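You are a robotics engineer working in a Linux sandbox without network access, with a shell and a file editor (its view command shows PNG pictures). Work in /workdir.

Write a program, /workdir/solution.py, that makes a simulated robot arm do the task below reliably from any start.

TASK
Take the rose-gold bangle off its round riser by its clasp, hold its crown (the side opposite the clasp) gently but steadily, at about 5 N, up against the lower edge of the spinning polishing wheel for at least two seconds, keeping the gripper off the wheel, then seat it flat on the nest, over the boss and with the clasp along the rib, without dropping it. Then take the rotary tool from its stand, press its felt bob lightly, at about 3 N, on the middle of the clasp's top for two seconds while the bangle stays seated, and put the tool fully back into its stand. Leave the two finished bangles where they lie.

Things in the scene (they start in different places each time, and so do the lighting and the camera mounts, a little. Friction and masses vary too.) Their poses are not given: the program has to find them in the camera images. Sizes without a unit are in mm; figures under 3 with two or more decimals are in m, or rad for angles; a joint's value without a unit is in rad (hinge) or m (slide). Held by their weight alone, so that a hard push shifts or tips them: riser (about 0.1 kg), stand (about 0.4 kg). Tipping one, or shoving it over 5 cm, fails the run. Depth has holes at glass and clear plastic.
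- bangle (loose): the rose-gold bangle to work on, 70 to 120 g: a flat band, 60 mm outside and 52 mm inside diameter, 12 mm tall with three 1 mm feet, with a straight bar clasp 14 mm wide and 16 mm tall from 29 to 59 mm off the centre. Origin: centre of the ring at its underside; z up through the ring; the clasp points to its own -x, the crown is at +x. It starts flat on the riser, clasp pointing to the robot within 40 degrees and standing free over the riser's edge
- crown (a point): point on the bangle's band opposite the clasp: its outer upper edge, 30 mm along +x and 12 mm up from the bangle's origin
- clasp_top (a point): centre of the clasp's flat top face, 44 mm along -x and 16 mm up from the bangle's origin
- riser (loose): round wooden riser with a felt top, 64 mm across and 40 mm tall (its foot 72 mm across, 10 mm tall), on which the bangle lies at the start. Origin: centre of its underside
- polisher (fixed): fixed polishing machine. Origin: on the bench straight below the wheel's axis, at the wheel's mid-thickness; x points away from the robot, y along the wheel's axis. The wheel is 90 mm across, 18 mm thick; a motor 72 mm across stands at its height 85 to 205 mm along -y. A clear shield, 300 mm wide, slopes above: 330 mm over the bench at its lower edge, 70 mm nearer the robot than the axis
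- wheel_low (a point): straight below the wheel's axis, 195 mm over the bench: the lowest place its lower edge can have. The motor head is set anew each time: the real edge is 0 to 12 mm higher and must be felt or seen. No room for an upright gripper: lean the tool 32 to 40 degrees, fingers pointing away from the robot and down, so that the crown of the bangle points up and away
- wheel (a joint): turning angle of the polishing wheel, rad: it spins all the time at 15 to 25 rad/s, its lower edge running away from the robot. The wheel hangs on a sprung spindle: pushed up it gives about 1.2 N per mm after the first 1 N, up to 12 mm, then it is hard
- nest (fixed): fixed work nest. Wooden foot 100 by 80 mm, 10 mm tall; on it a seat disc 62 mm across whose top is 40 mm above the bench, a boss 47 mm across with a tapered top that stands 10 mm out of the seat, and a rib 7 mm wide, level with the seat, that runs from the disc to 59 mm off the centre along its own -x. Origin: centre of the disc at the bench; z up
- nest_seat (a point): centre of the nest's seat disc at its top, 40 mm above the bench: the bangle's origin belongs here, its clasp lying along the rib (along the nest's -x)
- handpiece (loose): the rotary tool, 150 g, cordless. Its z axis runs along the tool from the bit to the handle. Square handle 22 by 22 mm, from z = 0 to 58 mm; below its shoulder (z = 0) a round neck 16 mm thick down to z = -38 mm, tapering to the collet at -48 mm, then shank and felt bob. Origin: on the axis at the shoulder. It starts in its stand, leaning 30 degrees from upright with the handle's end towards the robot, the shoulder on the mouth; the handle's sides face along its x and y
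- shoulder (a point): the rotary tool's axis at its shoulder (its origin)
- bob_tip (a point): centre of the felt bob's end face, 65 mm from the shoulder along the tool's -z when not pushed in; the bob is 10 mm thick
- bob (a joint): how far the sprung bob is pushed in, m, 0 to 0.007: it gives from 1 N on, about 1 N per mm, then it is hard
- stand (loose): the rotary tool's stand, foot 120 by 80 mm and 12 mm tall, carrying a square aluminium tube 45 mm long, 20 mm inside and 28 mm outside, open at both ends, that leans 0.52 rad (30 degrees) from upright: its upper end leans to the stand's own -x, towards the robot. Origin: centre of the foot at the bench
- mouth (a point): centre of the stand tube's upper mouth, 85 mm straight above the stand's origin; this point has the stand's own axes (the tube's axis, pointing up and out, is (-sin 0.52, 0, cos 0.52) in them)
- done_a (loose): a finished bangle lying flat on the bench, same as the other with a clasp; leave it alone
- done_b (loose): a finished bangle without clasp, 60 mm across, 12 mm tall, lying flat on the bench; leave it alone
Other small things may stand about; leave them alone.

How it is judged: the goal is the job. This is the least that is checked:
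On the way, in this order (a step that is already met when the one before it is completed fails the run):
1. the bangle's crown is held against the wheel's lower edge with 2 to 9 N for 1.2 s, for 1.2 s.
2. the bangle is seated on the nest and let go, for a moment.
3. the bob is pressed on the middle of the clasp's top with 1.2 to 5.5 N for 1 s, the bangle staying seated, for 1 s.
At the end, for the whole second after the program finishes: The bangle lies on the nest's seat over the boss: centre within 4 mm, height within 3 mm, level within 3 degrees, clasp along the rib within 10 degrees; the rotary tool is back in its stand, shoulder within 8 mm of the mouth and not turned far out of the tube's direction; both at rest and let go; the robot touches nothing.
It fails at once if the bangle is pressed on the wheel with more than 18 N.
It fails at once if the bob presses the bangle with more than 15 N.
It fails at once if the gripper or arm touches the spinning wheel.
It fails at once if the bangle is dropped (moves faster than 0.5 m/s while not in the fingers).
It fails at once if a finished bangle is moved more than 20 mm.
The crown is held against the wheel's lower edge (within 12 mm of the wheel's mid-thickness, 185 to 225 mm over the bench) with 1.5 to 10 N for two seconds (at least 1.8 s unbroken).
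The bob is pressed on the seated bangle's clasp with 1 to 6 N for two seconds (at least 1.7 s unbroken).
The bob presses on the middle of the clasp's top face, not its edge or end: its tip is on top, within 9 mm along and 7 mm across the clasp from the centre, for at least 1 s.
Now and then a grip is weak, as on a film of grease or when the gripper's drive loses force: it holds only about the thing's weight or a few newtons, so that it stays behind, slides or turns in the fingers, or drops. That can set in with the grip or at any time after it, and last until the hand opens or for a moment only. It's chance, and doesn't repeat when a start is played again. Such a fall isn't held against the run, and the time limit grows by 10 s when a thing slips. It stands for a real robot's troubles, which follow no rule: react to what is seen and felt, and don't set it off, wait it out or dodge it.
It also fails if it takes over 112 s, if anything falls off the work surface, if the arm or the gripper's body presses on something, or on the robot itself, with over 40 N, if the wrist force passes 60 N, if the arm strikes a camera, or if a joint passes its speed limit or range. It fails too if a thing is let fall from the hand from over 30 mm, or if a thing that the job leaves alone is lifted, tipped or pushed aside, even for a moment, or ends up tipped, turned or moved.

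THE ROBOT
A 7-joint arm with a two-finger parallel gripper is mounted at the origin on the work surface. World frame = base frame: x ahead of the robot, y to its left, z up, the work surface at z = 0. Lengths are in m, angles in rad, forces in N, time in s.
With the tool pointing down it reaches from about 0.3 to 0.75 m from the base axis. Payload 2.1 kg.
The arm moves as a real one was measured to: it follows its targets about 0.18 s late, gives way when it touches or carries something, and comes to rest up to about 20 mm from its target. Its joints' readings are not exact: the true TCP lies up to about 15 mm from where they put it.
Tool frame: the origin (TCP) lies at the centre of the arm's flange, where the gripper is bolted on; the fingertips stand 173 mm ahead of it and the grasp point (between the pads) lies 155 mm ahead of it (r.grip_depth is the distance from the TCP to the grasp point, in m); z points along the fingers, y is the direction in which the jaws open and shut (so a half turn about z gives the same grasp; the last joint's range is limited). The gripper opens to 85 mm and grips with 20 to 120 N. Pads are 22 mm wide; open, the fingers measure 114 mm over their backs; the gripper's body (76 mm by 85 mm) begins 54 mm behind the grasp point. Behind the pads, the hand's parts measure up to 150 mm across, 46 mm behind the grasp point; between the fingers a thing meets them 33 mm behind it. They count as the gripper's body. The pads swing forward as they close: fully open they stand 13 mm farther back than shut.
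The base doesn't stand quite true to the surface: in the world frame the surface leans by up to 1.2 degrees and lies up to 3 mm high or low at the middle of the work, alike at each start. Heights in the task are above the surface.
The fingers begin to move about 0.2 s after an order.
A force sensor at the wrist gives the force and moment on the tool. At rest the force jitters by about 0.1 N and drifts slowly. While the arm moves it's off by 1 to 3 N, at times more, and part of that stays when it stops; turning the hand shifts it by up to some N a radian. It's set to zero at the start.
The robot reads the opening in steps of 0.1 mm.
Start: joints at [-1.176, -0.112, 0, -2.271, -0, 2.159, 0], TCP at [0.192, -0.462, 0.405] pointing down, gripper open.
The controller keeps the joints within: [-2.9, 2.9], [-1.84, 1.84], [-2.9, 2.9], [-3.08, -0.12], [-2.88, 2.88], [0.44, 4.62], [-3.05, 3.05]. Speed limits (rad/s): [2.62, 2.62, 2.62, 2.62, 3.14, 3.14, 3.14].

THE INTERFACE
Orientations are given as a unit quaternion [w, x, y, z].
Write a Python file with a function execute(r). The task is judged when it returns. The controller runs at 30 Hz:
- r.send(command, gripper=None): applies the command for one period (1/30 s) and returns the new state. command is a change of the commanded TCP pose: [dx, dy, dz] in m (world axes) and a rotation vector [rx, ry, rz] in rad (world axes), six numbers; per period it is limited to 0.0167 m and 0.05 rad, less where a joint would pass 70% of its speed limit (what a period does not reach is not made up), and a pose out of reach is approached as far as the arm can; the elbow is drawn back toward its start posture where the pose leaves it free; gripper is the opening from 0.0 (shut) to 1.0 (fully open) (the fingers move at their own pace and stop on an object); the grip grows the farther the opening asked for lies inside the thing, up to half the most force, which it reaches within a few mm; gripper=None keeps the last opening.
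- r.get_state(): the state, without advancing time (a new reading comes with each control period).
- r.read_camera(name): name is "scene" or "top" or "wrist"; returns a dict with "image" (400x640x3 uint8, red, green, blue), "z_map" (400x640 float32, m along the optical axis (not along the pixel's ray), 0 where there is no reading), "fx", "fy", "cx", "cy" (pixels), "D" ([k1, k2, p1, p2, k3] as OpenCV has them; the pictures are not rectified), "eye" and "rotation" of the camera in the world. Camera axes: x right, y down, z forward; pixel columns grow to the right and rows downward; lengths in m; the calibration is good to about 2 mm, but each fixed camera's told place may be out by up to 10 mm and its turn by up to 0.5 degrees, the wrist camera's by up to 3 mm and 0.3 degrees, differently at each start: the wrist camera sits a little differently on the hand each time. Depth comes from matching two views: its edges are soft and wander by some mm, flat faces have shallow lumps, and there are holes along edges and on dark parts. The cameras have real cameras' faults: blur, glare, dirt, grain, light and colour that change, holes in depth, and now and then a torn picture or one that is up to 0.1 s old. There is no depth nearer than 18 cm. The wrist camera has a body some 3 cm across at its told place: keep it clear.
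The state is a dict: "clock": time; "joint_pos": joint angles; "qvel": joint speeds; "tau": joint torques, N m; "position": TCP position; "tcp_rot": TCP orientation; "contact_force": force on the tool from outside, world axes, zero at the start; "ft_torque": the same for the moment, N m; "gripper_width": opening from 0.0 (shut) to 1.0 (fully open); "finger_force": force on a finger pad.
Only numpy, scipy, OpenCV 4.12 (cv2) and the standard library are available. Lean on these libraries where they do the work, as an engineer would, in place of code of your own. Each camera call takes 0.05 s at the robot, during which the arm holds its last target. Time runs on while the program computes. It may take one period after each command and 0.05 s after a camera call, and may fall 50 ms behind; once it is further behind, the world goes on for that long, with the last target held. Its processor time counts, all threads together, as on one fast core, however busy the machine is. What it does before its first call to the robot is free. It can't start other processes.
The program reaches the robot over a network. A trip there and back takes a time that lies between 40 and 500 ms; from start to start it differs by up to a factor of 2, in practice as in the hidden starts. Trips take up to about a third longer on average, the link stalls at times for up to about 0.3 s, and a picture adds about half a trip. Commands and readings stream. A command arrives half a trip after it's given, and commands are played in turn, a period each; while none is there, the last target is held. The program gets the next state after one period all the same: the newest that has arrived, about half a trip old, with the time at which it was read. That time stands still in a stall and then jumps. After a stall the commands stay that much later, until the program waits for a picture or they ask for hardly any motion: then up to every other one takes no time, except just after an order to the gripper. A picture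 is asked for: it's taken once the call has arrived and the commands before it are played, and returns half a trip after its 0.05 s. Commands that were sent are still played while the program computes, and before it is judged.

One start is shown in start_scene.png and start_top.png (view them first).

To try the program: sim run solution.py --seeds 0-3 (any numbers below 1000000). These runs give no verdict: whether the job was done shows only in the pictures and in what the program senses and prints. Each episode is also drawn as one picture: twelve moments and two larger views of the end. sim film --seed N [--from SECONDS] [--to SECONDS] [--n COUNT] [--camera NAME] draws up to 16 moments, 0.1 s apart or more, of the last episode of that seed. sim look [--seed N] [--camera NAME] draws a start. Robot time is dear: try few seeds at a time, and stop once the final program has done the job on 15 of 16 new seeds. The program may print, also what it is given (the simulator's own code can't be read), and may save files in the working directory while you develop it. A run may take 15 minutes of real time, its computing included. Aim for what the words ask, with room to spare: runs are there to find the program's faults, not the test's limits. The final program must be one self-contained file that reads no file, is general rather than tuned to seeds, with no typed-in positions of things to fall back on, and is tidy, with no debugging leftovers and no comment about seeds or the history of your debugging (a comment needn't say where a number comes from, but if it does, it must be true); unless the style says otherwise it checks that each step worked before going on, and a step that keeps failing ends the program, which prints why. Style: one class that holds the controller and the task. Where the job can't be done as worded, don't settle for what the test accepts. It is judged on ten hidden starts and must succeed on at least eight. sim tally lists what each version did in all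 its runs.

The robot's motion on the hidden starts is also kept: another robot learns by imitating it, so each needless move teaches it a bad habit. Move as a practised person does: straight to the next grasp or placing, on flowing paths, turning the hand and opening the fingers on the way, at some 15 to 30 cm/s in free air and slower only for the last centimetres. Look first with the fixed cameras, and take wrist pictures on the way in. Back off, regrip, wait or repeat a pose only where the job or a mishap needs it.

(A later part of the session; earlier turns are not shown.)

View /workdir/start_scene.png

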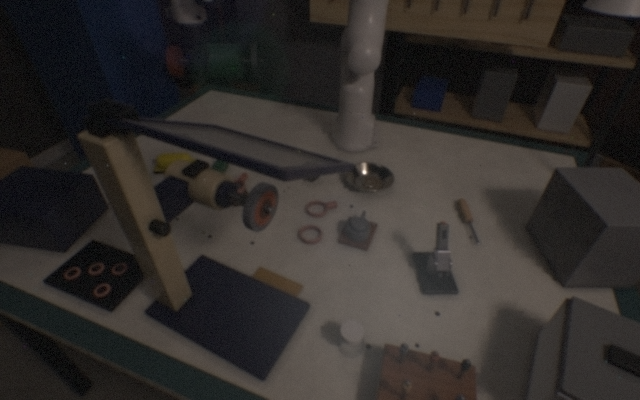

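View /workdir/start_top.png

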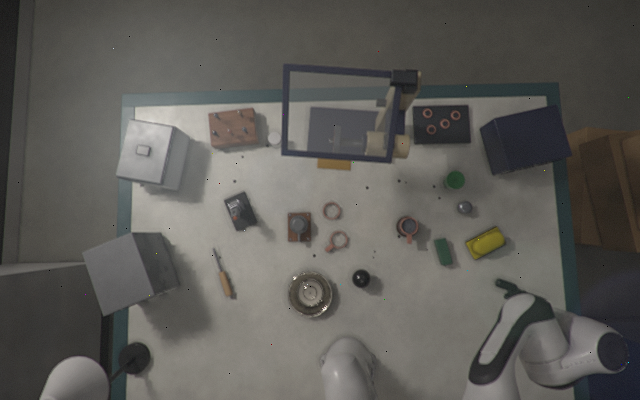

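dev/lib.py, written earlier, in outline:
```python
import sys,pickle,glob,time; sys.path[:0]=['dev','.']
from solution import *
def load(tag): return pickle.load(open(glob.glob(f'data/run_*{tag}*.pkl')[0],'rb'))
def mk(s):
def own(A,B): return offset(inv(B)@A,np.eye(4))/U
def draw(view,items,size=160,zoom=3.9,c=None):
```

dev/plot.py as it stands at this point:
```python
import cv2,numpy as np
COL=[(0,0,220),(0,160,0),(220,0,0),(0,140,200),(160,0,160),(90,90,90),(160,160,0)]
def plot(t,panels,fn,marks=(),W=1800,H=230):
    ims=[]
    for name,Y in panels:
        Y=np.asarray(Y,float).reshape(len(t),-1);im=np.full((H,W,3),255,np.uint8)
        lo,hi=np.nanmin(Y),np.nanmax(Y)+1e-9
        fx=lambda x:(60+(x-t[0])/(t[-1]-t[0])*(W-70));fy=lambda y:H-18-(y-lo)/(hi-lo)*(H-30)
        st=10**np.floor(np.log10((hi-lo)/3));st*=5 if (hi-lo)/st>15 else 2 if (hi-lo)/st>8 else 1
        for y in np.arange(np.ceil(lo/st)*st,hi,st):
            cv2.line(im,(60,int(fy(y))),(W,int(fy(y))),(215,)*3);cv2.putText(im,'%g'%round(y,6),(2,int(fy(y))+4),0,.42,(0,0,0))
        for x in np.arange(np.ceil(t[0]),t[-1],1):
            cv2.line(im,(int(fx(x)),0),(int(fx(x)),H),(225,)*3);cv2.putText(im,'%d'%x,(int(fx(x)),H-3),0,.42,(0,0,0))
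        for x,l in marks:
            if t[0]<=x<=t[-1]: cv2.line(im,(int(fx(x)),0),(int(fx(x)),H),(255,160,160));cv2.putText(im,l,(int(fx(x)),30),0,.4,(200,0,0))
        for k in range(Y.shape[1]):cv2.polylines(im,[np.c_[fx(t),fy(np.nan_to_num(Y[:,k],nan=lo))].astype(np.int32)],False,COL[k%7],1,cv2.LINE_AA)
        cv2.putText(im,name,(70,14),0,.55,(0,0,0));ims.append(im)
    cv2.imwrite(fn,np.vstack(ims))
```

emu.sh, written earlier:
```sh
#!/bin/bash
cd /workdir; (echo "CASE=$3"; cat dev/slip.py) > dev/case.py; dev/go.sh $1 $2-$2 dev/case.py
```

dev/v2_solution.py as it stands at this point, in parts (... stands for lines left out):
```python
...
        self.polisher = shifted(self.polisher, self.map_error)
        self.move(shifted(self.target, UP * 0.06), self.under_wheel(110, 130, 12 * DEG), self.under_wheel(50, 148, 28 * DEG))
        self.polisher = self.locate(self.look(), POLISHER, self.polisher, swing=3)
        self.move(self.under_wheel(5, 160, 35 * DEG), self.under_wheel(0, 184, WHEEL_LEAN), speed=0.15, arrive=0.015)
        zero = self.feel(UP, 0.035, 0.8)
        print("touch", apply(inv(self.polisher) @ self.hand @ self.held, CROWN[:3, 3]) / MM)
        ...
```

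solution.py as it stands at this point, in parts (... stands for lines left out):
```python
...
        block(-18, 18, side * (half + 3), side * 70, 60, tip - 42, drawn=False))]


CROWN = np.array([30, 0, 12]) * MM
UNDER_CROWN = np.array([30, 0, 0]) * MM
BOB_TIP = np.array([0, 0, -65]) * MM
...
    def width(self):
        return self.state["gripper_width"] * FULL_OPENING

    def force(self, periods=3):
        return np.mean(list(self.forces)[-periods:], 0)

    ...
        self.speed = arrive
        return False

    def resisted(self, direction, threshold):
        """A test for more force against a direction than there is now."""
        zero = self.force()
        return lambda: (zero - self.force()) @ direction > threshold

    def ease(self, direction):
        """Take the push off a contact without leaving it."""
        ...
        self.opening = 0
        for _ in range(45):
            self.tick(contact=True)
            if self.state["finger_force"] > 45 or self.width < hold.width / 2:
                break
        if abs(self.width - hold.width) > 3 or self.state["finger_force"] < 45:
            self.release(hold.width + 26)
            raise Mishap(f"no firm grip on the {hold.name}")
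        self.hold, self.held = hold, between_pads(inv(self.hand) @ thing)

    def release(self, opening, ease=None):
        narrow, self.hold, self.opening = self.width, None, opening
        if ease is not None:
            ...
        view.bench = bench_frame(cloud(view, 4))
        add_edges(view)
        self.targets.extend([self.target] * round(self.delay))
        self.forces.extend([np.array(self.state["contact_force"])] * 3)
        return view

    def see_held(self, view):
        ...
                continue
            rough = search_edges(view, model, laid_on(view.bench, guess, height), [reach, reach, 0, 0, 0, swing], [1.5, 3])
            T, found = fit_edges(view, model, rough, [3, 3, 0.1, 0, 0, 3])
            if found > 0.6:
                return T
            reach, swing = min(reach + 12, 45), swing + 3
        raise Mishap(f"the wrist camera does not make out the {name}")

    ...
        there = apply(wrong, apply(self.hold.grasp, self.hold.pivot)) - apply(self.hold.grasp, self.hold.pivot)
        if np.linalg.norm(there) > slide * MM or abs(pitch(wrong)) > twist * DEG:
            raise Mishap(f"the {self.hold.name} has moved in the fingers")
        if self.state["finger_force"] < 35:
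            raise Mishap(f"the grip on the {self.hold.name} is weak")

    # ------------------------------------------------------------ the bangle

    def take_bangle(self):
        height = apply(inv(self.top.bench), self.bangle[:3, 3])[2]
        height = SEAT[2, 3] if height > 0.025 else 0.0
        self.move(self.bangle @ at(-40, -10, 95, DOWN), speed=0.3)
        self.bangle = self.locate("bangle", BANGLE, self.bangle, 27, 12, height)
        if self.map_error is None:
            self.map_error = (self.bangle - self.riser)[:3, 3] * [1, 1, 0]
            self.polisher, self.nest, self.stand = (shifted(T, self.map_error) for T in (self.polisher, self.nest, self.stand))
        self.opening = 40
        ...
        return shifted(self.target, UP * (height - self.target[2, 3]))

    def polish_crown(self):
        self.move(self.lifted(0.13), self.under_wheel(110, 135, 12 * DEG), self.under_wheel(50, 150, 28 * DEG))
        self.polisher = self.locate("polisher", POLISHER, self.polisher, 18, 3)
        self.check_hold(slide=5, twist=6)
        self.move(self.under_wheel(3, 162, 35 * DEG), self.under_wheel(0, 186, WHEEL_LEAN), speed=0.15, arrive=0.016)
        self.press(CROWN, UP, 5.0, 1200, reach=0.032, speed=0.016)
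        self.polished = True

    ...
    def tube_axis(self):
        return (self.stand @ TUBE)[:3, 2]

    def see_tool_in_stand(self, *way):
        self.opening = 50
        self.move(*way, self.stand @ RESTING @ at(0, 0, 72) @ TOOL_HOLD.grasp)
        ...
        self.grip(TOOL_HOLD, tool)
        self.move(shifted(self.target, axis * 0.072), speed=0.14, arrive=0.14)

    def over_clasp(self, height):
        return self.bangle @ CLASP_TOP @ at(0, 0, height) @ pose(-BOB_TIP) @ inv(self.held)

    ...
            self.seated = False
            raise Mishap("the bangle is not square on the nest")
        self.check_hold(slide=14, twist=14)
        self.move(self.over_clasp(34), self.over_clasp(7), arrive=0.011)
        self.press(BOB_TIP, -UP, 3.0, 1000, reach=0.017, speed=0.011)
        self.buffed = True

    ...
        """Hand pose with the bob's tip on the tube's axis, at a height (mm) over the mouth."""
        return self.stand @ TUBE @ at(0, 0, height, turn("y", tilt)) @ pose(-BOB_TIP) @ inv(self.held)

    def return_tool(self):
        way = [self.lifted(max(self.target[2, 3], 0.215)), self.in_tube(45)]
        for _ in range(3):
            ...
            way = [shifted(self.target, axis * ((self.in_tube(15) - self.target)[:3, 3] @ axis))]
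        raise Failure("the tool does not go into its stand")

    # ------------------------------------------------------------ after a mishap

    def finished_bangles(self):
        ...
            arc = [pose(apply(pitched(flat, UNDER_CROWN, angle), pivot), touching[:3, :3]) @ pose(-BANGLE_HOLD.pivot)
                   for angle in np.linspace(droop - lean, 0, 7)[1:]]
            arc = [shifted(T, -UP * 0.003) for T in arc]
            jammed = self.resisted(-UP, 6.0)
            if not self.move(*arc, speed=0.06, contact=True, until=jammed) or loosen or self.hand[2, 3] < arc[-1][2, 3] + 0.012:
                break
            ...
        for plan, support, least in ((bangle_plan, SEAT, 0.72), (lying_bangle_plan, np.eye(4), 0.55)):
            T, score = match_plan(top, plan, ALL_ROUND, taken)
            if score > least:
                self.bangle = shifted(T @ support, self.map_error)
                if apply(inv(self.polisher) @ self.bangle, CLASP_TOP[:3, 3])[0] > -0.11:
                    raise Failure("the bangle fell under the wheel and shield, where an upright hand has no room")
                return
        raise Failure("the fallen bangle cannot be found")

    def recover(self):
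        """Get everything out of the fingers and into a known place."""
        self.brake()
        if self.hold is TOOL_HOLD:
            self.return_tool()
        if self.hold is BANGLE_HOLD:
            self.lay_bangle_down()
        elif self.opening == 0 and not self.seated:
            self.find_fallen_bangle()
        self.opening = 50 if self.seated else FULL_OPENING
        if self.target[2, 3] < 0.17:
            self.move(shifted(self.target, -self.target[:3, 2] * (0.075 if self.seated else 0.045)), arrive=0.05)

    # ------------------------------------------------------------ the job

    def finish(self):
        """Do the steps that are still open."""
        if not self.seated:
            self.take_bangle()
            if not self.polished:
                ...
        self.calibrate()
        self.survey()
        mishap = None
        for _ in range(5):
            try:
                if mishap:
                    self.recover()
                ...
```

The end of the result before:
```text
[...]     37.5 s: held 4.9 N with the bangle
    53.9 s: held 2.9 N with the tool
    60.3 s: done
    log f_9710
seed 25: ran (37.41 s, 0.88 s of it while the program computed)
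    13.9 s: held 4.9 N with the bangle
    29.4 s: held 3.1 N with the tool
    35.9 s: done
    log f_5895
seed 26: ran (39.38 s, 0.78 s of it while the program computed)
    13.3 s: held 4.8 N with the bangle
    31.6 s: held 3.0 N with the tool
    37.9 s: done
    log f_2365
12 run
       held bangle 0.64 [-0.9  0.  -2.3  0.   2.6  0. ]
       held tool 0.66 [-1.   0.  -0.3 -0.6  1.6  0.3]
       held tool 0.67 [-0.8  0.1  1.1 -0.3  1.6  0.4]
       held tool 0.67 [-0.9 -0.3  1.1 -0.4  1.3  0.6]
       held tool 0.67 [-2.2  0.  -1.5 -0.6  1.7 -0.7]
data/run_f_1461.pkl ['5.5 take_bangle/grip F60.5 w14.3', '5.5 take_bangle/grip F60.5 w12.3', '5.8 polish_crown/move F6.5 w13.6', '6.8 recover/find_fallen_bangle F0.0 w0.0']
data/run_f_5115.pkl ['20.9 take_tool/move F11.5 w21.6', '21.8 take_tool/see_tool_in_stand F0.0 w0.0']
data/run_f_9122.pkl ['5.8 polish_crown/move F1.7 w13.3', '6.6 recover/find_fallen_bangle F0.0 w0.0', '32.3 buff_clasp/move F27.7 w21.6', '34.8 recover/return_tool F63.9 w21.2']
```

```bash
cd /workdir; grep -A28 "^seed 24: ran" data/f.txt; grep -A8 -E "^seed (15|22): ran" data/f.txt; python3 dev/show.py f_9710 5 36; sim film --seed 15 --from 5.6 --to 7.1 --n 8 --camera wrist
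```

View /workdir/data/a.png

```text
seed 24: ran (61.85 s, 1.48 s of it while the program computed)
  peaks (forces smoothed over 0.04 s; joint_speed as a share of its limit): {'wrist_N': 8.88, 'joint_speed': 0.51}
  printed:
       bangle 0.88 [ -2.1 -17.9  -0.    0.   -0.   -5.8]
       held bangle 0.77 [-0.   0.  -0.7  0.   0.6  0. ]
       polisher 0.85 [ 3.9  3.8  0.1  0.   0.  -0.8]
    10.6 s: the bangle gave way in the fingers
       held bangle 0.73 [ 0.   0.  -0.4  0.   0.2  0. ]
       bangle 0.88 [-1.1  0.1 -0.   0.  -0.   0.6]
       held bangle 0.77 [ 0.8  0.  -2.2  0.   1.   0. ]
       polisher 0.87 [-0.3  0.1  0.1 -0.   0.   0.4]
    22.3 s: the bangle gave way in the fingers
       held bangle 0.72 [ 1.2  0.  -1.1  0.  -0.2  0. ]
       bangle 0.86 [-0.7  0.1 -0.   0.  -0.   0.2]
       held bangle 0.86 [ 1.   0.  -3.9  0.   0.9  0. ]
       polisher 0.82 [-0.1 -0.1  0.   0.  -0.  -0.2]
    37.5 s: held 4.9 N with the bangle
       held bangle 0.79 [ 1.4  0.  -2.7  0.  -0.5  0. ]
       nest 0.80 [-0.8  5.6  0.   0.   0.   0. ]
       tool in its stand 0.87 [ 5.8  3.9  0.   0.  -0.  -0.3]
       held tool 0.76 [-1.8  0.2 -1.5 -0.4  1.4 -0.3]
       seated bangle 0.83 [ 1.6 -0.9  0.   0.  -0.   0.3]
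    53.9 s: held 2.9 N with the tool
       held tool 0.67 [-2.2  0.  -1.5 -0.6  1.7 -0.7]
       stand 0.82 [-0.6 -0.3 -0.  -0.  -0.  -0. ]
       tool in its stand 0.73 [ 0.9 -1.1  0.  -0.  -0.   1. ]
    60.3 s: done
    log f_9710
seed 25: ran (37.41 s, 0.88 s of it while the program computed)
seed 15: ran (57.11 s, 1.99 s of it while the program computed)
  peaks (forces smoothed over 0.04 s; joint_speed as a share of its limit): {'wrist_N': 7.27, 'joint_speed': 0.45}
  printed:
       bangle 0.90 [ 1.4 -8.5 -0.1  0.   0.  -7.4]
    6.3 s: the bangle slipped out of the fingers
       bangle 0.89 [-2.6  3.1 -0.1  0.   0.   0.3]
       held bangle 0.84 [-0.1  0.  -0.9  0.   1.   0. ]
       polisher 0.81 [ 0.2  3.7  0.   0.  -0.  -0.2]
    22.4 s: held 4.8 N with the bangle
--
seed 22: ran (45.38 s, 1.06 s of it while the program computed)
  peaks (forces smoothed over 0.04 s; joint_speed as a share of its limit): {'wrist_N': 6.93, 'joint_speed': 0.47}
  printed:
       bangle 0.82 [ 4.3  3.5 -0.1  0.   0.  -0. ]
    6.4 s: the bangle slipped out of the fingers
       bangle 0.83 [-2.6  0.  -0.1  0.  -0.  -4. ]
       held bangle 0.77 [-0.4  0.  -1.9  0.   1.2  0. ]
       polisher 0.82 [ 0.8  2.5 -0.  -0.   0.   0.6]
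    22.2 s: held 4.8 N with the bangle
picture: /workdir/pics/part_2_15.png
```

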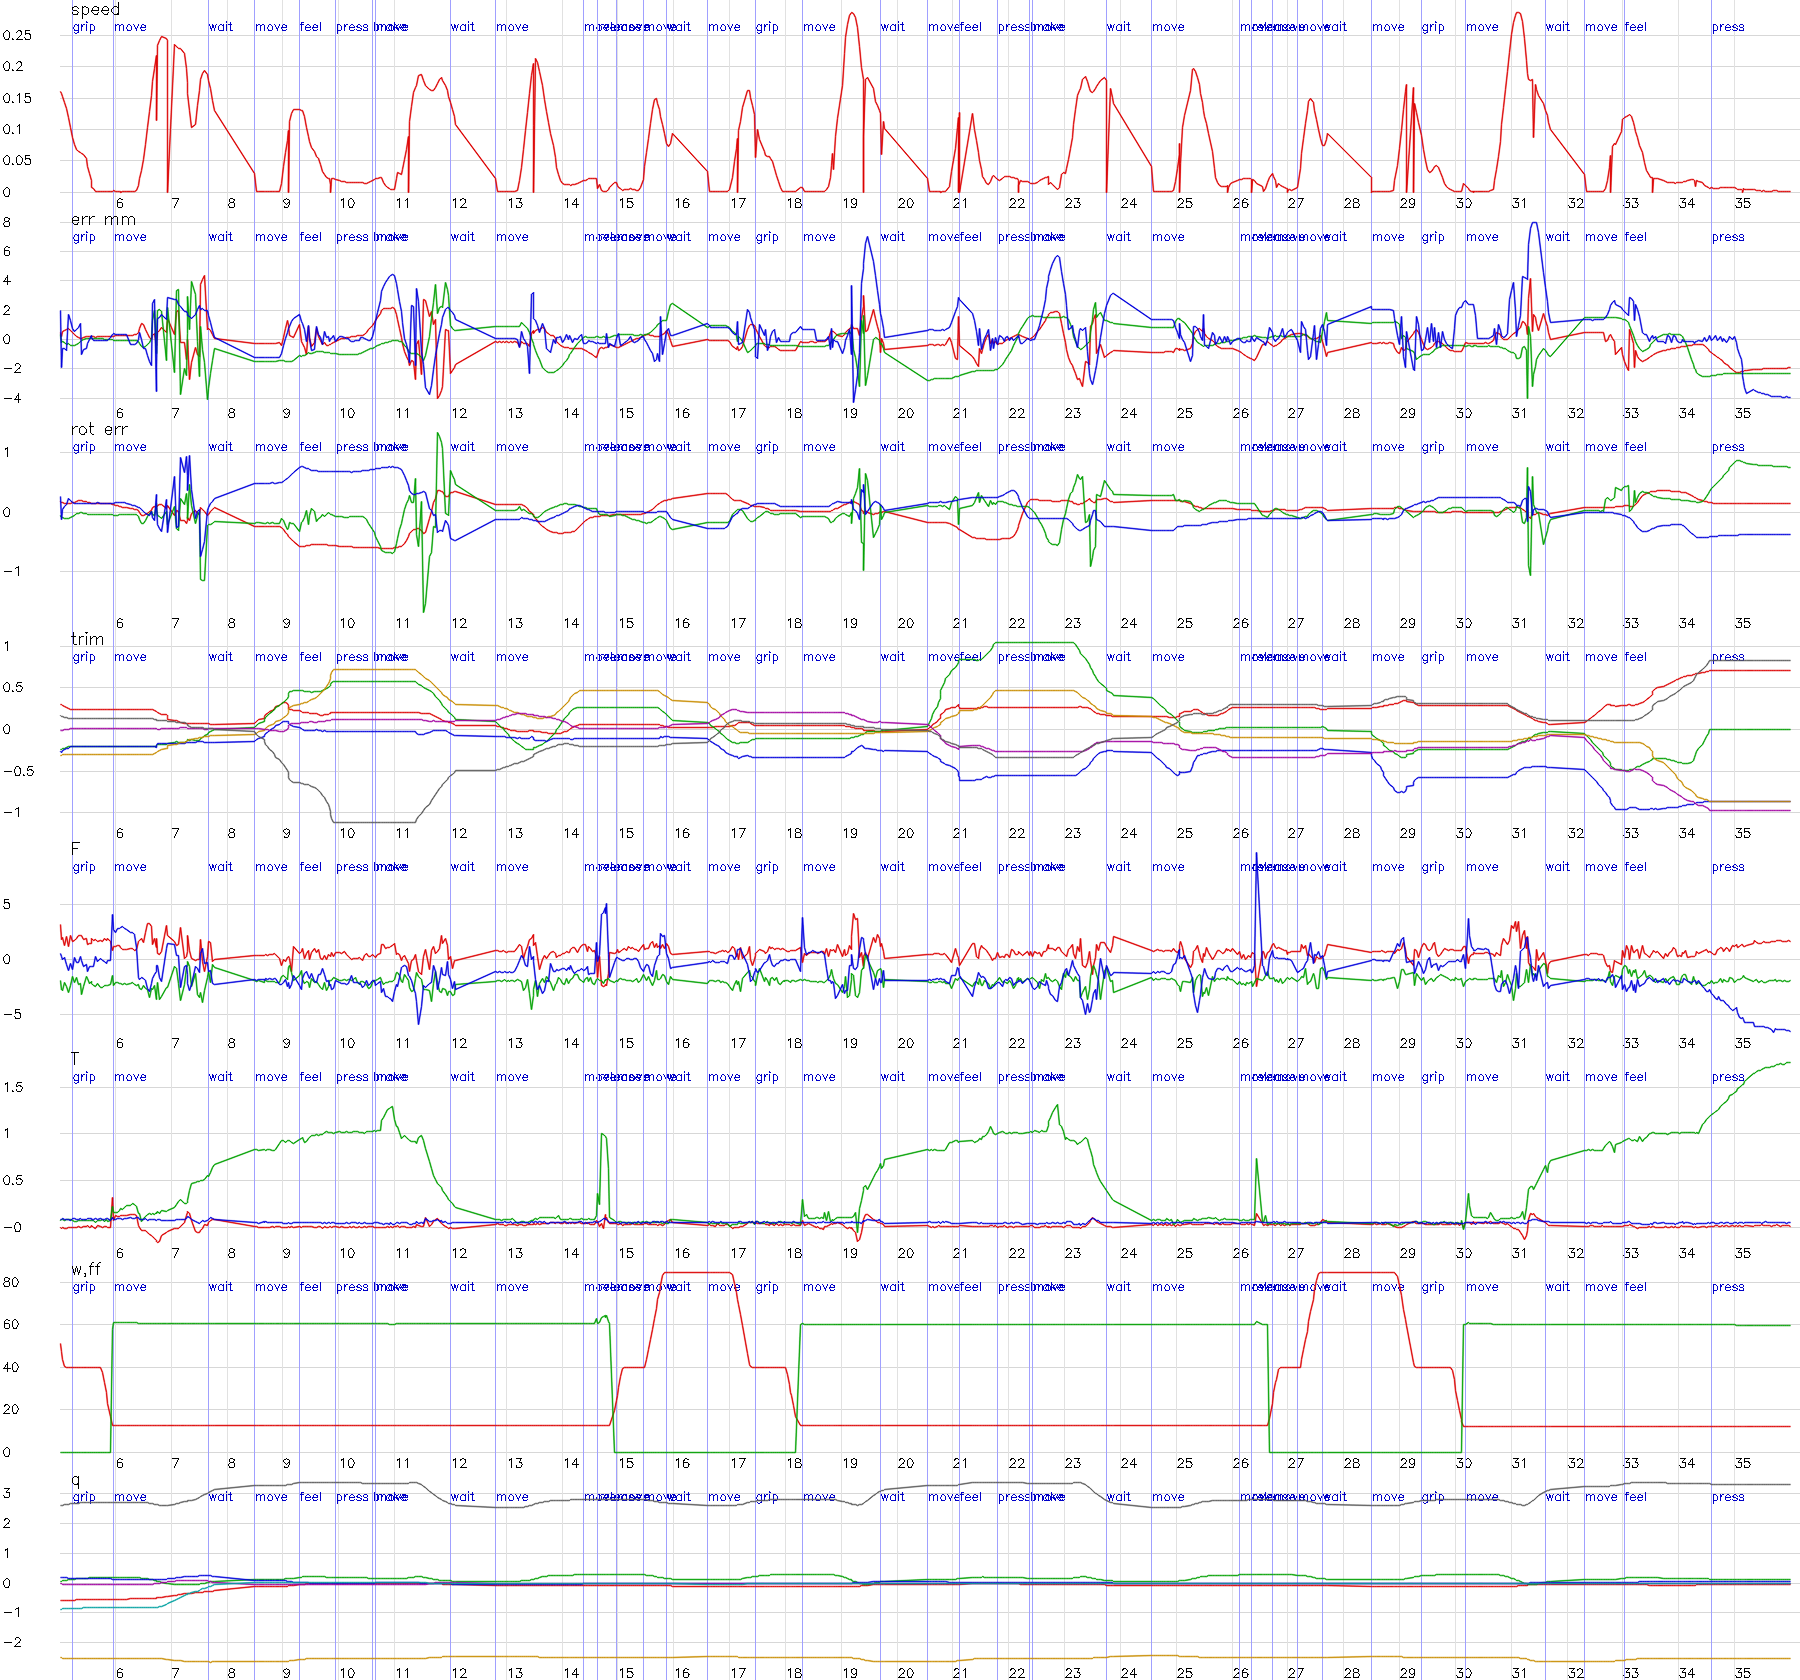

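```bash
cd /workdir; cat > dev/t20.py <<'E'
from lib import *
from plot import plot
np.set_printoptions(precision=2)
Z={}
for f in sorted(glob.glob(f'data/run_{sys.argv[1]}*.pkl')):
    L=pickle.load(open(f,'rb'))['log'];s=f[9:15]
    for job,sg in(('polish_crown',-1),('buff_clasp',1)):
        idx=[i for i,l in enumerate(L) if l['where'][:2]==[job,'press']]
        if not idx:continue
        e=idx[-1];b=e
        while b-1 in idx:b-=1
        k=max(i for i in range(b,e) if L[i]['where'][-1]=='feel')
        F=np.array([l['contact_force'][2] for l in L])*sg;T=np.array([l['ft_torque'] for l in L]);z=np.array([H(l)[2,3] for l in L[k-30:e+1]])*1e3
        pre=slice(max(b+12,k-26),k-8);z0=np.median(F[pre]);Z.setdefault(job,[]).append(F[k-30:k+90]-z0)
        ok=np.convolve(F[k:e+12]-z0,np.ones(2)/2,'same');tgt=5 if sg<0 else 3;t=np.array([l['clock'] for l in L[k:e+12]]);m=abs(ok-tgt)<.3*tgt
        s+=' | n%2d sd %.2f F %.2f max %.1f dT %.2f dz %.1f t %.2f'%(pre.stop-pre.start,F[pre].std(),F[e-20:e].mean()-z0,ok.max(),np.linalg.norm(T[e-20:e].mean(0)-np.median(T[pre],0)),abs(z[-1]-z[27]),t[m][-1]-t[m][0])
    print(s)
plot(np.arange(120)/30,[(k,np.array(v).T) for k,v in Z.items()],'data/a.png',H=450)
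E
python3 dev/t20.py f
```

View /workdir/data/a.png

View /workdir/pics/part_2_15.png

```text
f_1287 | n18 sd 0.25 F 5.13 max 5.2 dT 0.91 dz 5.9 t 2.70 | n16 sd 0.26 F 2.89 max 3.0 dT 0.29 dz 2.1 t 2.57
f_1303 | n18 sd 0.20 F 4.75 max 4.9 dT 0.82 dz 5.8 t 2.62 | n18 sd 0.21 F 2.93 max 3.0 dT 0.33 dz 2.0 t 2.62
f_1461 | n18 sd 0.28 F 4.86 max 5.1 dT 0.81 dz 5.8 t 2.66 | n18 sd 0.09 F 3.09 max 3.2 dT 0.37 dz 2.2 t 2.59
f_1648 | n18 sd 0.26 F 4.83 max 4.9 dT 0.81 dz 5.8 t 2.61 | n18 sd 0.22 F 2.98 max 3.0 dT 0.36 dz 2.2 t 2.46
f_1975 | n18 sd 0.21 F 4.92 max 5.0 dT 0.83 dz 6.3 t 2.57 | n13 sd 0.30 F 2.90 max 3.1 dT 0.34 dz 2.0 t 2.51
f_2365 | n18 sd 0.22 F 4.85 max 5.0 dT 0.78 dz 6.2 t 2.58 | n18 sd 0.15 F 3.01 max 3.1 dT 0.36 dz 2.2 t 2.53
f_5115 | n18 sd 0.18 F 4.84 max 4.9 dT 0.82 dz 5.7 t 2.52 | n16 sd 0.21 F 2.93 max 3.0 dT 0.29 dz 2.4 t 2.54
f_5298 | n18 sd 0.22 F 4.73 max 4.8 dT 0.81 dz 5.7 t 2.63 | n17 sd 0.25 F 2.92 max 3.1 dT 0.31 dz 2.3 t 2.65
f_5895 | n16 sd 0.20 F 4.95 max 5.0 dT 0.84 dz 6.0 t 2.83 | n17 sd 0.26 F 3.11 max 3.2 dT 0.33 dz 2.8 t 2.58
f_7502 | n18 sd 0.24 F 4.87 max 5.0 dT 0.86 dz 5.8 t 2.60 | n18 sd 0.15 F 3.26 max 3.4 dT 0.37 dz 2.4 t 2.53
f_9122 | n18 sd 0.15 F 4.81 max 4.9 dT 0.81 dz 5.9 t 2.55 | n18 sd 0.16 F 2.91 max 3.1 dT 0.34 dz 1.9 t 2.58
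f_9710 | n18 sd 0.14 F 4.82 max 4.9 dT 0.79 dz 5.8 t 2.71 | n18 sd 0.14 F 2.89 max 3.5 dT 0.35 dz 2.0 t 2.55
```

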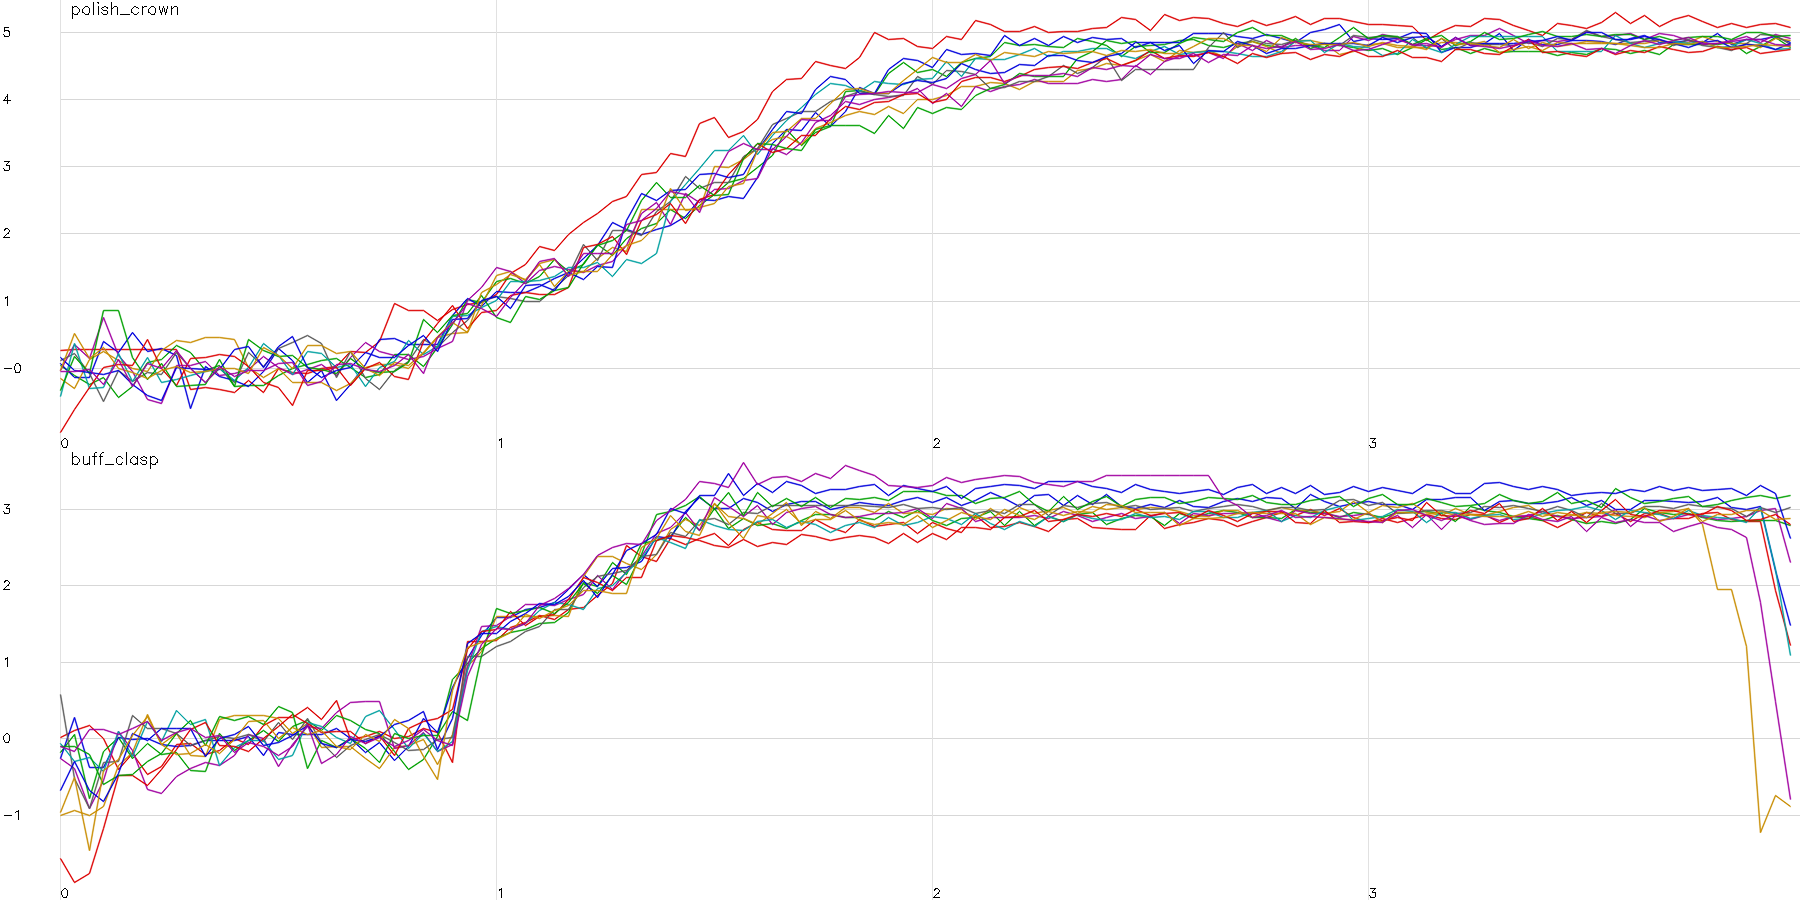

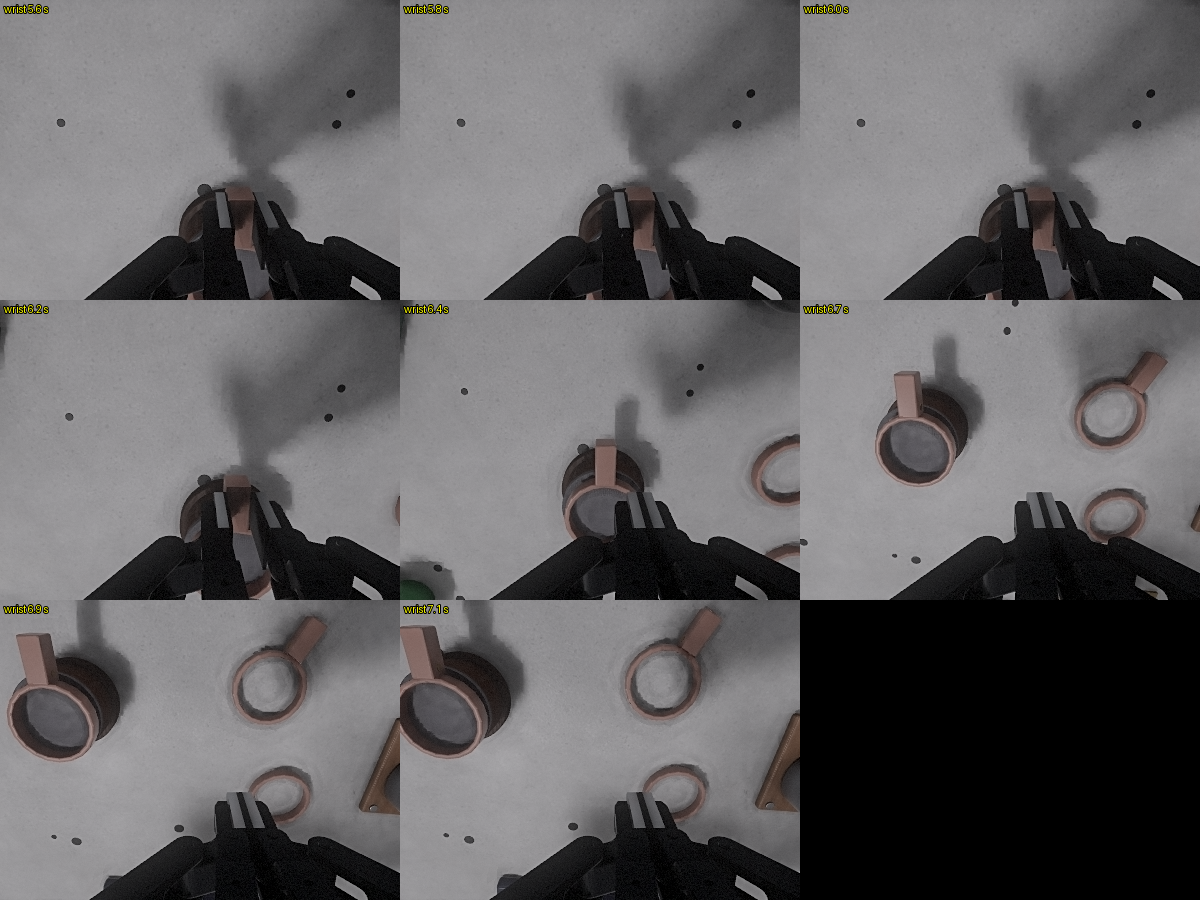

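```bash
cd /workdir; python3 - <<'E'
s=open('solution.py').read()
def rep(a,b):
    global s
    assert s.count(a)==1,(s.count(a),a)
    s=s.replace(a,b)
def cut(a,b,new):
    global s
    i=s.index(a);j=s.index(b,i);s=s[:i]+new+s[j:]
rep('''    def force(self, periods=3):''','''    @property
    def weak(self):
        return self.state["finger_force"] < 45

    @property
    def pace(self):
        return np.linalg.norm(kinematics(self.state["joint_pos"])[1][:3] @ self.state["qvel"])

    def force(self, periods=3):''')
cut("    def resisted(","    def ease(",'''    def resisted(self, direction, threshold):
        """A test for more force against a direction than at the last picture. Fast moves spoil the reading."""
        return lambda: (self.force_at_rest - self.force()) @ direction > threshold and self.pace < 0.07

''')
cut("    def feel(","    def grip(",'''    def feel(self, direction, end, speed):
        """Creep towards a pose until something resists. Gives the force reading just before that."""
        start, calm = self.target, 0
        reach = (end - start)[:3, 3] @ direction
        knocked = self.resisted(direction, 3.5)
        for n in range(1, round(reach / speed / DT + self.delay)):
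            self.tick(shifted(start, direction * min(reach, n * speed * DT)))
            calm = calm + 1 if self.pace < 2 * speed else 0
            if calm >= 17:    # the reading takes some periods to recover from a fast move
                zero = np.median(list(self.forces)[-min(calm - 5, 28):-5], 0)
                if (zero - self.force(5)) @ direction > 0.85:
                    return zero
            if calm >= 4 and knocked():
                return self.force_at_rest
        raise Mishap(f"the {self.hold.name} met nothing")

    def keep_pressing(self, point, direction, zero, force, spring, speed):
        """Build up a force on a sprung thing (N/m) and hold it for over 2 s. Gives False if nothing is there."""
        start, touch, effort, since = self.target, self.hand, 0.0, None
        arm = apply(start @ self.held, point) - (start @ self.to_flange)[:3, 3]
        unseen = deque([300 * speed * DT] * round(self.delay), maxlen=round(self.delay))    # force still on its way
        for n in range(round(7 / DT)):
            felt = (zero - self.force()) @ direction
            if n == 8 and felt < 0.7:
                return False
            lack = force - felt - sum(unseen)
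            unseen.append(np.clip(0.13 * lack, -0.3, 0.2) if abs(lack) > 0.05 * force else 0.0)
            effort += unseen[-1]
            self.load = effort * np.r_[direction, np.cross(arm, direction)]
            self.tick(shifted(start, direction * effort / spring), contact=True)
            if (self.hand - touch)[:3, 3] @ direction > force / spring + 7 * MM or effort > 2.5 * force:
                raise Mishap(f"the {self.hold.name} gave way in the fingers")
            if abs(felt - force) > 0.25 * force:
                since = None
            elif since is None:
                since = self.state["clock"]
            elif self.state["clock"] - since > 2.1:
                print(f"{self.state['clock']:.1f} s: held {felt:.1f} N with the {self.hold.name}")
                return True
        raise Mishap("the force would not settle")

    def press(self, point, direction, force, spring, reach, speed):
        """Feel for a sprung thing with a point of what is held, at most so far ahead, and press on it."""
        end, pressed = shifted(self.target, direction * reach), False
        while not pressed:
            zero = self.feel(direction, end, speed)
            pressed = self.keep_pressing(point, direction, zero, force, spring, speed)
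            self.load = np.zeros(6)

''')
rep('''            if self.state["finger_force"] > 45 or self.width < hold.width / 2:''','''            if not self.weak or self.width < hold.width / 2:''')
rep('''> 3 or self.state["finger_force"] < 45:''','''> 3 or self.weak:''')
rep('''        if self.state["finger_force"] < 35:''','''        if self.weak:''')
rep('''    def release(self''','''    def carry_off(self, *poses, **options):
        """The first move after gripping. If the grip goes weak before the thing has left its place, put it back."""
        start, name = self.target, self.hold.name
        if self.move(*poses, until=lambda: self.weak and distance(self.target, start) < 0.045, **options):
            self.brake()
            self.wait(self.delay * DT)
            self.move(start, speed=0.06, until=self.resisted(-UP, 3.5))
            self.release(self.hold.width + 26)
            raise Mishap(f"the grip on the {name} went weak")

    def release(self''')
rep('''        self.forces.extend([np.array(self.state["contact_force"])] * 3)
''','''        self.force_at_rest = np.array(self.state["contact_force"])
        self.forces.extend([self.force_at_rest] * 3)
''')
rep('''            if found > 0.6:
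                return T
''','''            if model is BANGLE and height == 0 and upside_down(view, T):
                raise Failure("the bangle fell upside down, and this program cannot turn it over")
            if found > 0.6:
                return T
''')
rep('''CROWN = np.array([30, 0, 12])''','''def upside_down(view, T):
    """Whether a bangle seen on the bench at T fits better lying on its clasp's top and its crown."""
    over = search_edges(view, BANGLE, T @ at(0, 0, 14, turn("y", 3 * DEG) @ DOWN), [3, 3, 0, 0, 0, 0], [1, 1])
    over, _ = fit_edges(view, BANGLE, over, [3, 3, 0.1, 0, 0, 3])
    return evidence(view, BANGLE, over) > evidence(view, BANGLE, T)


CROWN = np.array([30, 0, 12])''')
cut("    def take_bangle(","        if self.map_error is None",'''    def take_bangle(self):
        guess, self.bangle = self.find_fallen_bangle() if self.bangle is None else self.bangle, None
        height = SEAT[2, 3] if guess[2, 3] > 0.025 else 0.0
        self.opening = FULL_OPENING
        self.move(guess @ at(-40, -10, 95, DOWN), speed=0.3)
        self.bangle = self.locate("bangle", BANGLE, guess, 27, 12, height)
''')
rep("self.move(self.lifted(0.13), self.under_wheel(110","self.carry_off(self.lifted(0.13), self.under_wheel(110")
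rep("self.under_wheel(0, 186, WHEEL_LEAN)","self.under_wheel(0, 184, WHEEL_LEAN)");rep("reach=0.032","reach=0.034")
rep("self.over_clasp(7), arrive=0.011)","self.over_clasp(9), arrive=0.011)");rep("reach=0.017","reach=0.02")
cut("    def see_tool_in_stand(","    def over_clasp(",'''    def see_tool_in_stand(self):
        self.opening = 50
        behind = self.stand @ RESTING @ at(0, 0, 72) @ TOOL_HOLD.grasp
        lined_up = distance(self.target, behind) < 0.09
        self.move(*([] if lined_up else [self.lifted(max(self.target[2, 3], 0.19))]), behind)
        self.stand = self.locate("tool in its stand", FULL_STAND, self.stand, 18, 12)

    def take_tool(self):
        self.see_tool_in_stand()
        tool, axis = self.stand @ RESTING, self.tube_axis
        grasp = tool @ TOOL_HOLD.grasp
        self.move(shifted(grasp, axis * 0.055), shifted(grasp, axis * 0.02), arrive=0.08)
        self.move(grasp, speed=0.08)
        self.grip(TOOL_HOLD, tool)
        self.carry_off(shifted(self.target, axis * 0.072), speed=0.14, arrive=0.14)

''')
cut("    def return_tool(","    # ------------------------------------------------------------ after",'''    def insert_tool(self):
        """Slide the tool down the tube. The stand would slide under a push, so the shoulder is only set on the mouth."""
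        stopped = self.resisted(-self.tube_axis, 2.5)
        tilt = pitch(inv(self.stand @ TUBE) @ self.hand @ self.held)
        if abs(tilt) > 4 * DEG:    # it has turned in the fingers: hook the bob into the mouth before lining it up
            legs = [([self.in_tube(12, tilt), self.in_tube(-9, tilt)], 0.03, 0.0), ([self.in_tube(-12)], 0.06, 0.0)]
        else:
            legs = [([self.in_tube(12), self.in_tube(-6)], 0.05, 0.05)]
        legs += [([self.in_tube(-58)], 0.06, 0.03), ([self.in_tube(-64)], 0.03, 0.0)]
        for poses, speed, arrive in legs:
            if self.move(*poses, speed=speed, arrive=arrive, until=stopped):
                break
        for _ in range(round(self.delay) + 6):
            if (self.hand - self.in_tube(-65))[:3, 3] @ self.tube_axis < 7 * MM:
                self.release(50, ease=-self.tube_axis if stopped() else None)
                return True
            self.tick(contact=True)
        return False

    def return_tool(self):
        way = [self.lifted(max(self.target[2, 3], 0.215)), self.in_tube(45)]
        for _ in range(3):
            self.move(*way, self.in_tube(22))
            self.stand = self.locate("stand", EMPTY_STAND, self.stand, 9, 3)
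            if self.insert_tool():
                return
            way = [shifted(self.target, self.tube_axis * ((self.in_tube(15) - self.target)[:3, 3] @ self.tube_axis))]
        raise Failure("the tool does not go into its stand")

''')
rep('''                self.bangle = shifted(T @ support, self.map_error)
                if apply(inv(self.polisher) @ self.bangle, CLASP_TOP[:3, 3])[0] > -0.11:
                    raise Failure("the bangle fell under the wheel and shield, where an upright hand has no room")
                return
''','''                if self.map_error is not None:
                    T = shifted(T, self.map_error)
                if (inv(self.polisher) @ T @ CLASP_TOP)[0, 3] > -0.12:
                    raise Failure("the bangle fell under the wheel and shield, where an upright hand has no room")
                return T @ support
''')
cut("    def recover(","    # ------------------------------------------------------------ the job",'''    def recover(self):
        """Get what is in the fingers into a known place, or guess where a lost bangle has stayed."""
        self.brake()
        if self.hold is TOOL_HOLD:
            self.return_tool()
        elif self.hold is BANGLE_HOLD:
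            self.lay_bangle_down()
        elif not self.seated and self.bangle is not None and distance(self.hand, self.bangle) > 0.13:
            self.bangle = self.nest @ SEAT if distance(self.hand, self.nest @ SEAT) < 0.08 else None

''')
rep("jammed = self.resisted(-UP, 6.0)","jammed = self.resisted(-UP, 7.0)")
rep("        for _ in range(5):\n            try:","        for _ in range(6):\n            try:")
open('solution.py','w').write(s)
E
cat > dev/t21.py <<'E'
from lib import *
import solution as S
for tag in('e2','d_6606','f_9710'):
    for s in load(tag)['shots'][3:]:
        if s['name']=='wrist' and s['where'][0]=='take_bangle':
            v=mk(s);g=laid_on(v.bench,s['vars']['bangle']);T,q=fit_edges(v,BANGLE,search_edges(v,BANGLE,g,[12,12,0,0,0,9],[1.5,3]),[3,3,.1,0,0,3])
            o=search_edges(v,BANGLE,T@at(0,0,14,turn('y',3*DEG)@DOWN),[3,3,0,0,0,0],[1,1]);o,q2=fit_edges(v,BANGLE,o,[3,3,.1,0,0,3]);print(tag,'%.2f %.2f  %.1f %.1f'%(q,q2,evidence(v,BANGLE,T),evidence(v,BANGLE,o)))
s=load('a_7469')['shots'][-1];v=mk(s);print('empty',fit_edges(v,FULL_STAND,search_edges(v,FULL_STAND,laid_on(v.bench,s['vars']['stand']),[42,42,0,0,0,9],[1.5,3]),[3,3,.1,0,0,3])[1])
E
python3 dev/t21.py; for k in "tool in its" polisher nest "seated b" " stand 0" "held tool" "held bangle" "   bangle"; do echo "$k" $(grep "$k" data/f.txt | grep -oE " 0\.[0-9][0-9] " | sort | head -4); done
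dev/emu.sh e4 12 "('polish_crown','keep_pressing',30,None,.16)"; dev/emu.sh e5 13 "('polish_crown','keep_pressing',20,25,.2)"
```

```text
e2 0.55 0.57  5.7 5.7
e2 0.56 0.54  5.6 5.6
e2 0.56 0.56  5.6 5.5
e2 0.55 0.57  5.7 5.6
e2 0.59 0.57  5.7 5.7
e2 0.55 0.51  5.7 5.6
e2 0.59 0.52  5.6 5.6
e2 0.55 0.52  5.6 5.6
e2 0.54 0.53  5.6 5.6
e2 0.59 0.51  5.6 5.5
e2 0.58 0.54  5.5 5.4
e2 0.58 0.57  5.6 5.6
d_6606 0.90 0.79  8.3 7.9
d_6606 0.88 0.78  8.2 7.8
f_9710 0.88 0.79  8.3 7.9
f_9710 0.86 0.80  8.4 8.2
empty 0.46348314606741575
tool in its 0.68 0.72 0.73 0.75
polisher 0.78 0.78 0.79 0.80
nest 0.70 0.76 0.80 0.80
seated b 0.76 0.77 0.80 0.81
 stand 0 0.68 0.72 0.73 0.75
held tool 0.66 0.67 0.67 0.67
held bangle 0.64 0.69 0.70 0.72
   bangle 0.82 0.83 0.83 0.85
seed 12: ran (58.78 s, 1.46 s of it while the program computed)
  peaks (forces smoothed over 0.04 s; joint_speed as a share of its limit): {'wrist_N': 8.49, 'joint_speed': 0.49}
  printed:
       bangle 0.88 [ 2.5 -8.7 -0.  -0.   0.  -2.1]
       held bangle 0.67 [-54.1   0.  -53.7   0.   70.5   0. ]
       polisher 0.82 [ 1.   3.9 -0.   0.   0.  -0.3]
    7.5 s: the bangle has moved in the fingers
       held bangle 0.84 [ -3.7   0.  -13.1   0.   12.9   0. ]
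       bangle 0.89 [-2.4 -0.2 -0.   0.  -0.  -0.1]
       held bangle 0.83 [ 0.8  0.  -1.9  0.   0.7  0. ]
       polisher 0.75 [-0.7  0.  -0.   0.  -0.   0.1]
    21.2 s: the bangle gave way in the fingers
       held bangle 0.76 [ -4.5   0.  -15.2   0.   17.    0. ]
       bangle 0.90 [ 1.8  0.4 -0.   0.  -0.   0.1]
       held bangle 0.85 [-0.8  0.  -0.8  0.   1.3  0. ]
       polisher 0.78 [ 0.5 -0.1  0.   0.   0.  -0. ]
    36.6 s: held 4.9 N with the bangle
       held bangle 0.89 [-0.6  0.  -0.2  0.   0.6  0. ]
       nest 0.81 [-3.8 -0.1 -0.  -0.  -0.  -1.1]
       tool in its stand 0.82 [-3.3  2.5 -0.  -0.  -0.   0.2]
       held tool 0.73 [-1.1  0.1  2.4 -0.2  1.4  0.5]
       seated bangle 0.81 [ 2.1 -1.1  0.   0.  -0.  -0.6]
    51.5 s: held 3.0 N with the tool
       held tool 0.68 [-1.3  0.   2.4 -0.5  1.5  0.9]
       stand 0.92 [-0.3  0.1 -0.1  0.   0.  -0. ]
       tool in its stand 0.77 [ 1.1 -0.3 -0.  -0.   0.   0.5]
    57.3 s: done
    log e4_7056
seed 12 drawn, picture: /workdir/pics/film_39_12.png
1 run
seed 13: ran (58.56 s, 1.18 s of it while the program computed)
  peaks (forces smoothed over 0.04 s; joint_speed as a share of its limit): {'wrist_N': 11.02, 'joint_speed': 0.41}
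  printed:
       bangle 0.87 [-7.3 -5.3 -0.  -0.   0.  -2.5]
    5.7 s: the bangle slipped out of the fingers
       bangle 0.89 [ 0.3  1.4 -0.  -0.  -0.  -0.3]
       held bangle 0.74 [-0.1  0.  -2.   0.   1.7  0. ]
       polisher 0.85 [ 2.8 -0.   0.1  0.  -0.  -0.3]
    14.0 s: the bangle gave way in the fingers
       held bangle 0.78 [ -4.9   0.  -14.2   0.   16.6   0. ]
       bangle 0.89 [ 3.3  1.2 -0.   0.   0.   0.5]
       held bangle 0.89 [ 1.5  0.  -1.9  0.   0.6  0. ]
       polisher 0.85 [ 0.  0.  0. -0. -0. -0.]
    30.8 s: held 4.9 N with the bangle
       held bangle 0.79 [ 1.6  0.  -2.1  0.   0.9  0. ]
       nest 0.80 [-1.2  2.3 -0.  -0.   0.   0.5]
       tool in its stand 0.82 [ 0.5  0.2 -0.   0.  -0.  -1.4]
    41.6 s: the grip on the tool went weak
       tool in its stand 0.92 [-0.1  0.2 -0.  -0.   0.   0.1]
       held tool 0.78 [0.2 0.3 0.6 0.  1.1 0.6]
       seated bangle 0.81 [ 0.2  0.6  0.   0.   0.  -0.7]
    51.3 s: held 2.9 N with the tool
       held tool 0.75 [-0.   0.3  0.6 -0.1  1.2  0.6]
       stand 0.87 [-0.5  0.1 -0.   0.  -0.  -0.1]
       tool in its stand 0.82 [ 1.  -0.3 -0.  -0.   0.   0.2]
    57.0 s: done
    log e5_3730
seed 13 drawn, picture: /workdir/pics/film_40_13.png
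1 run
```

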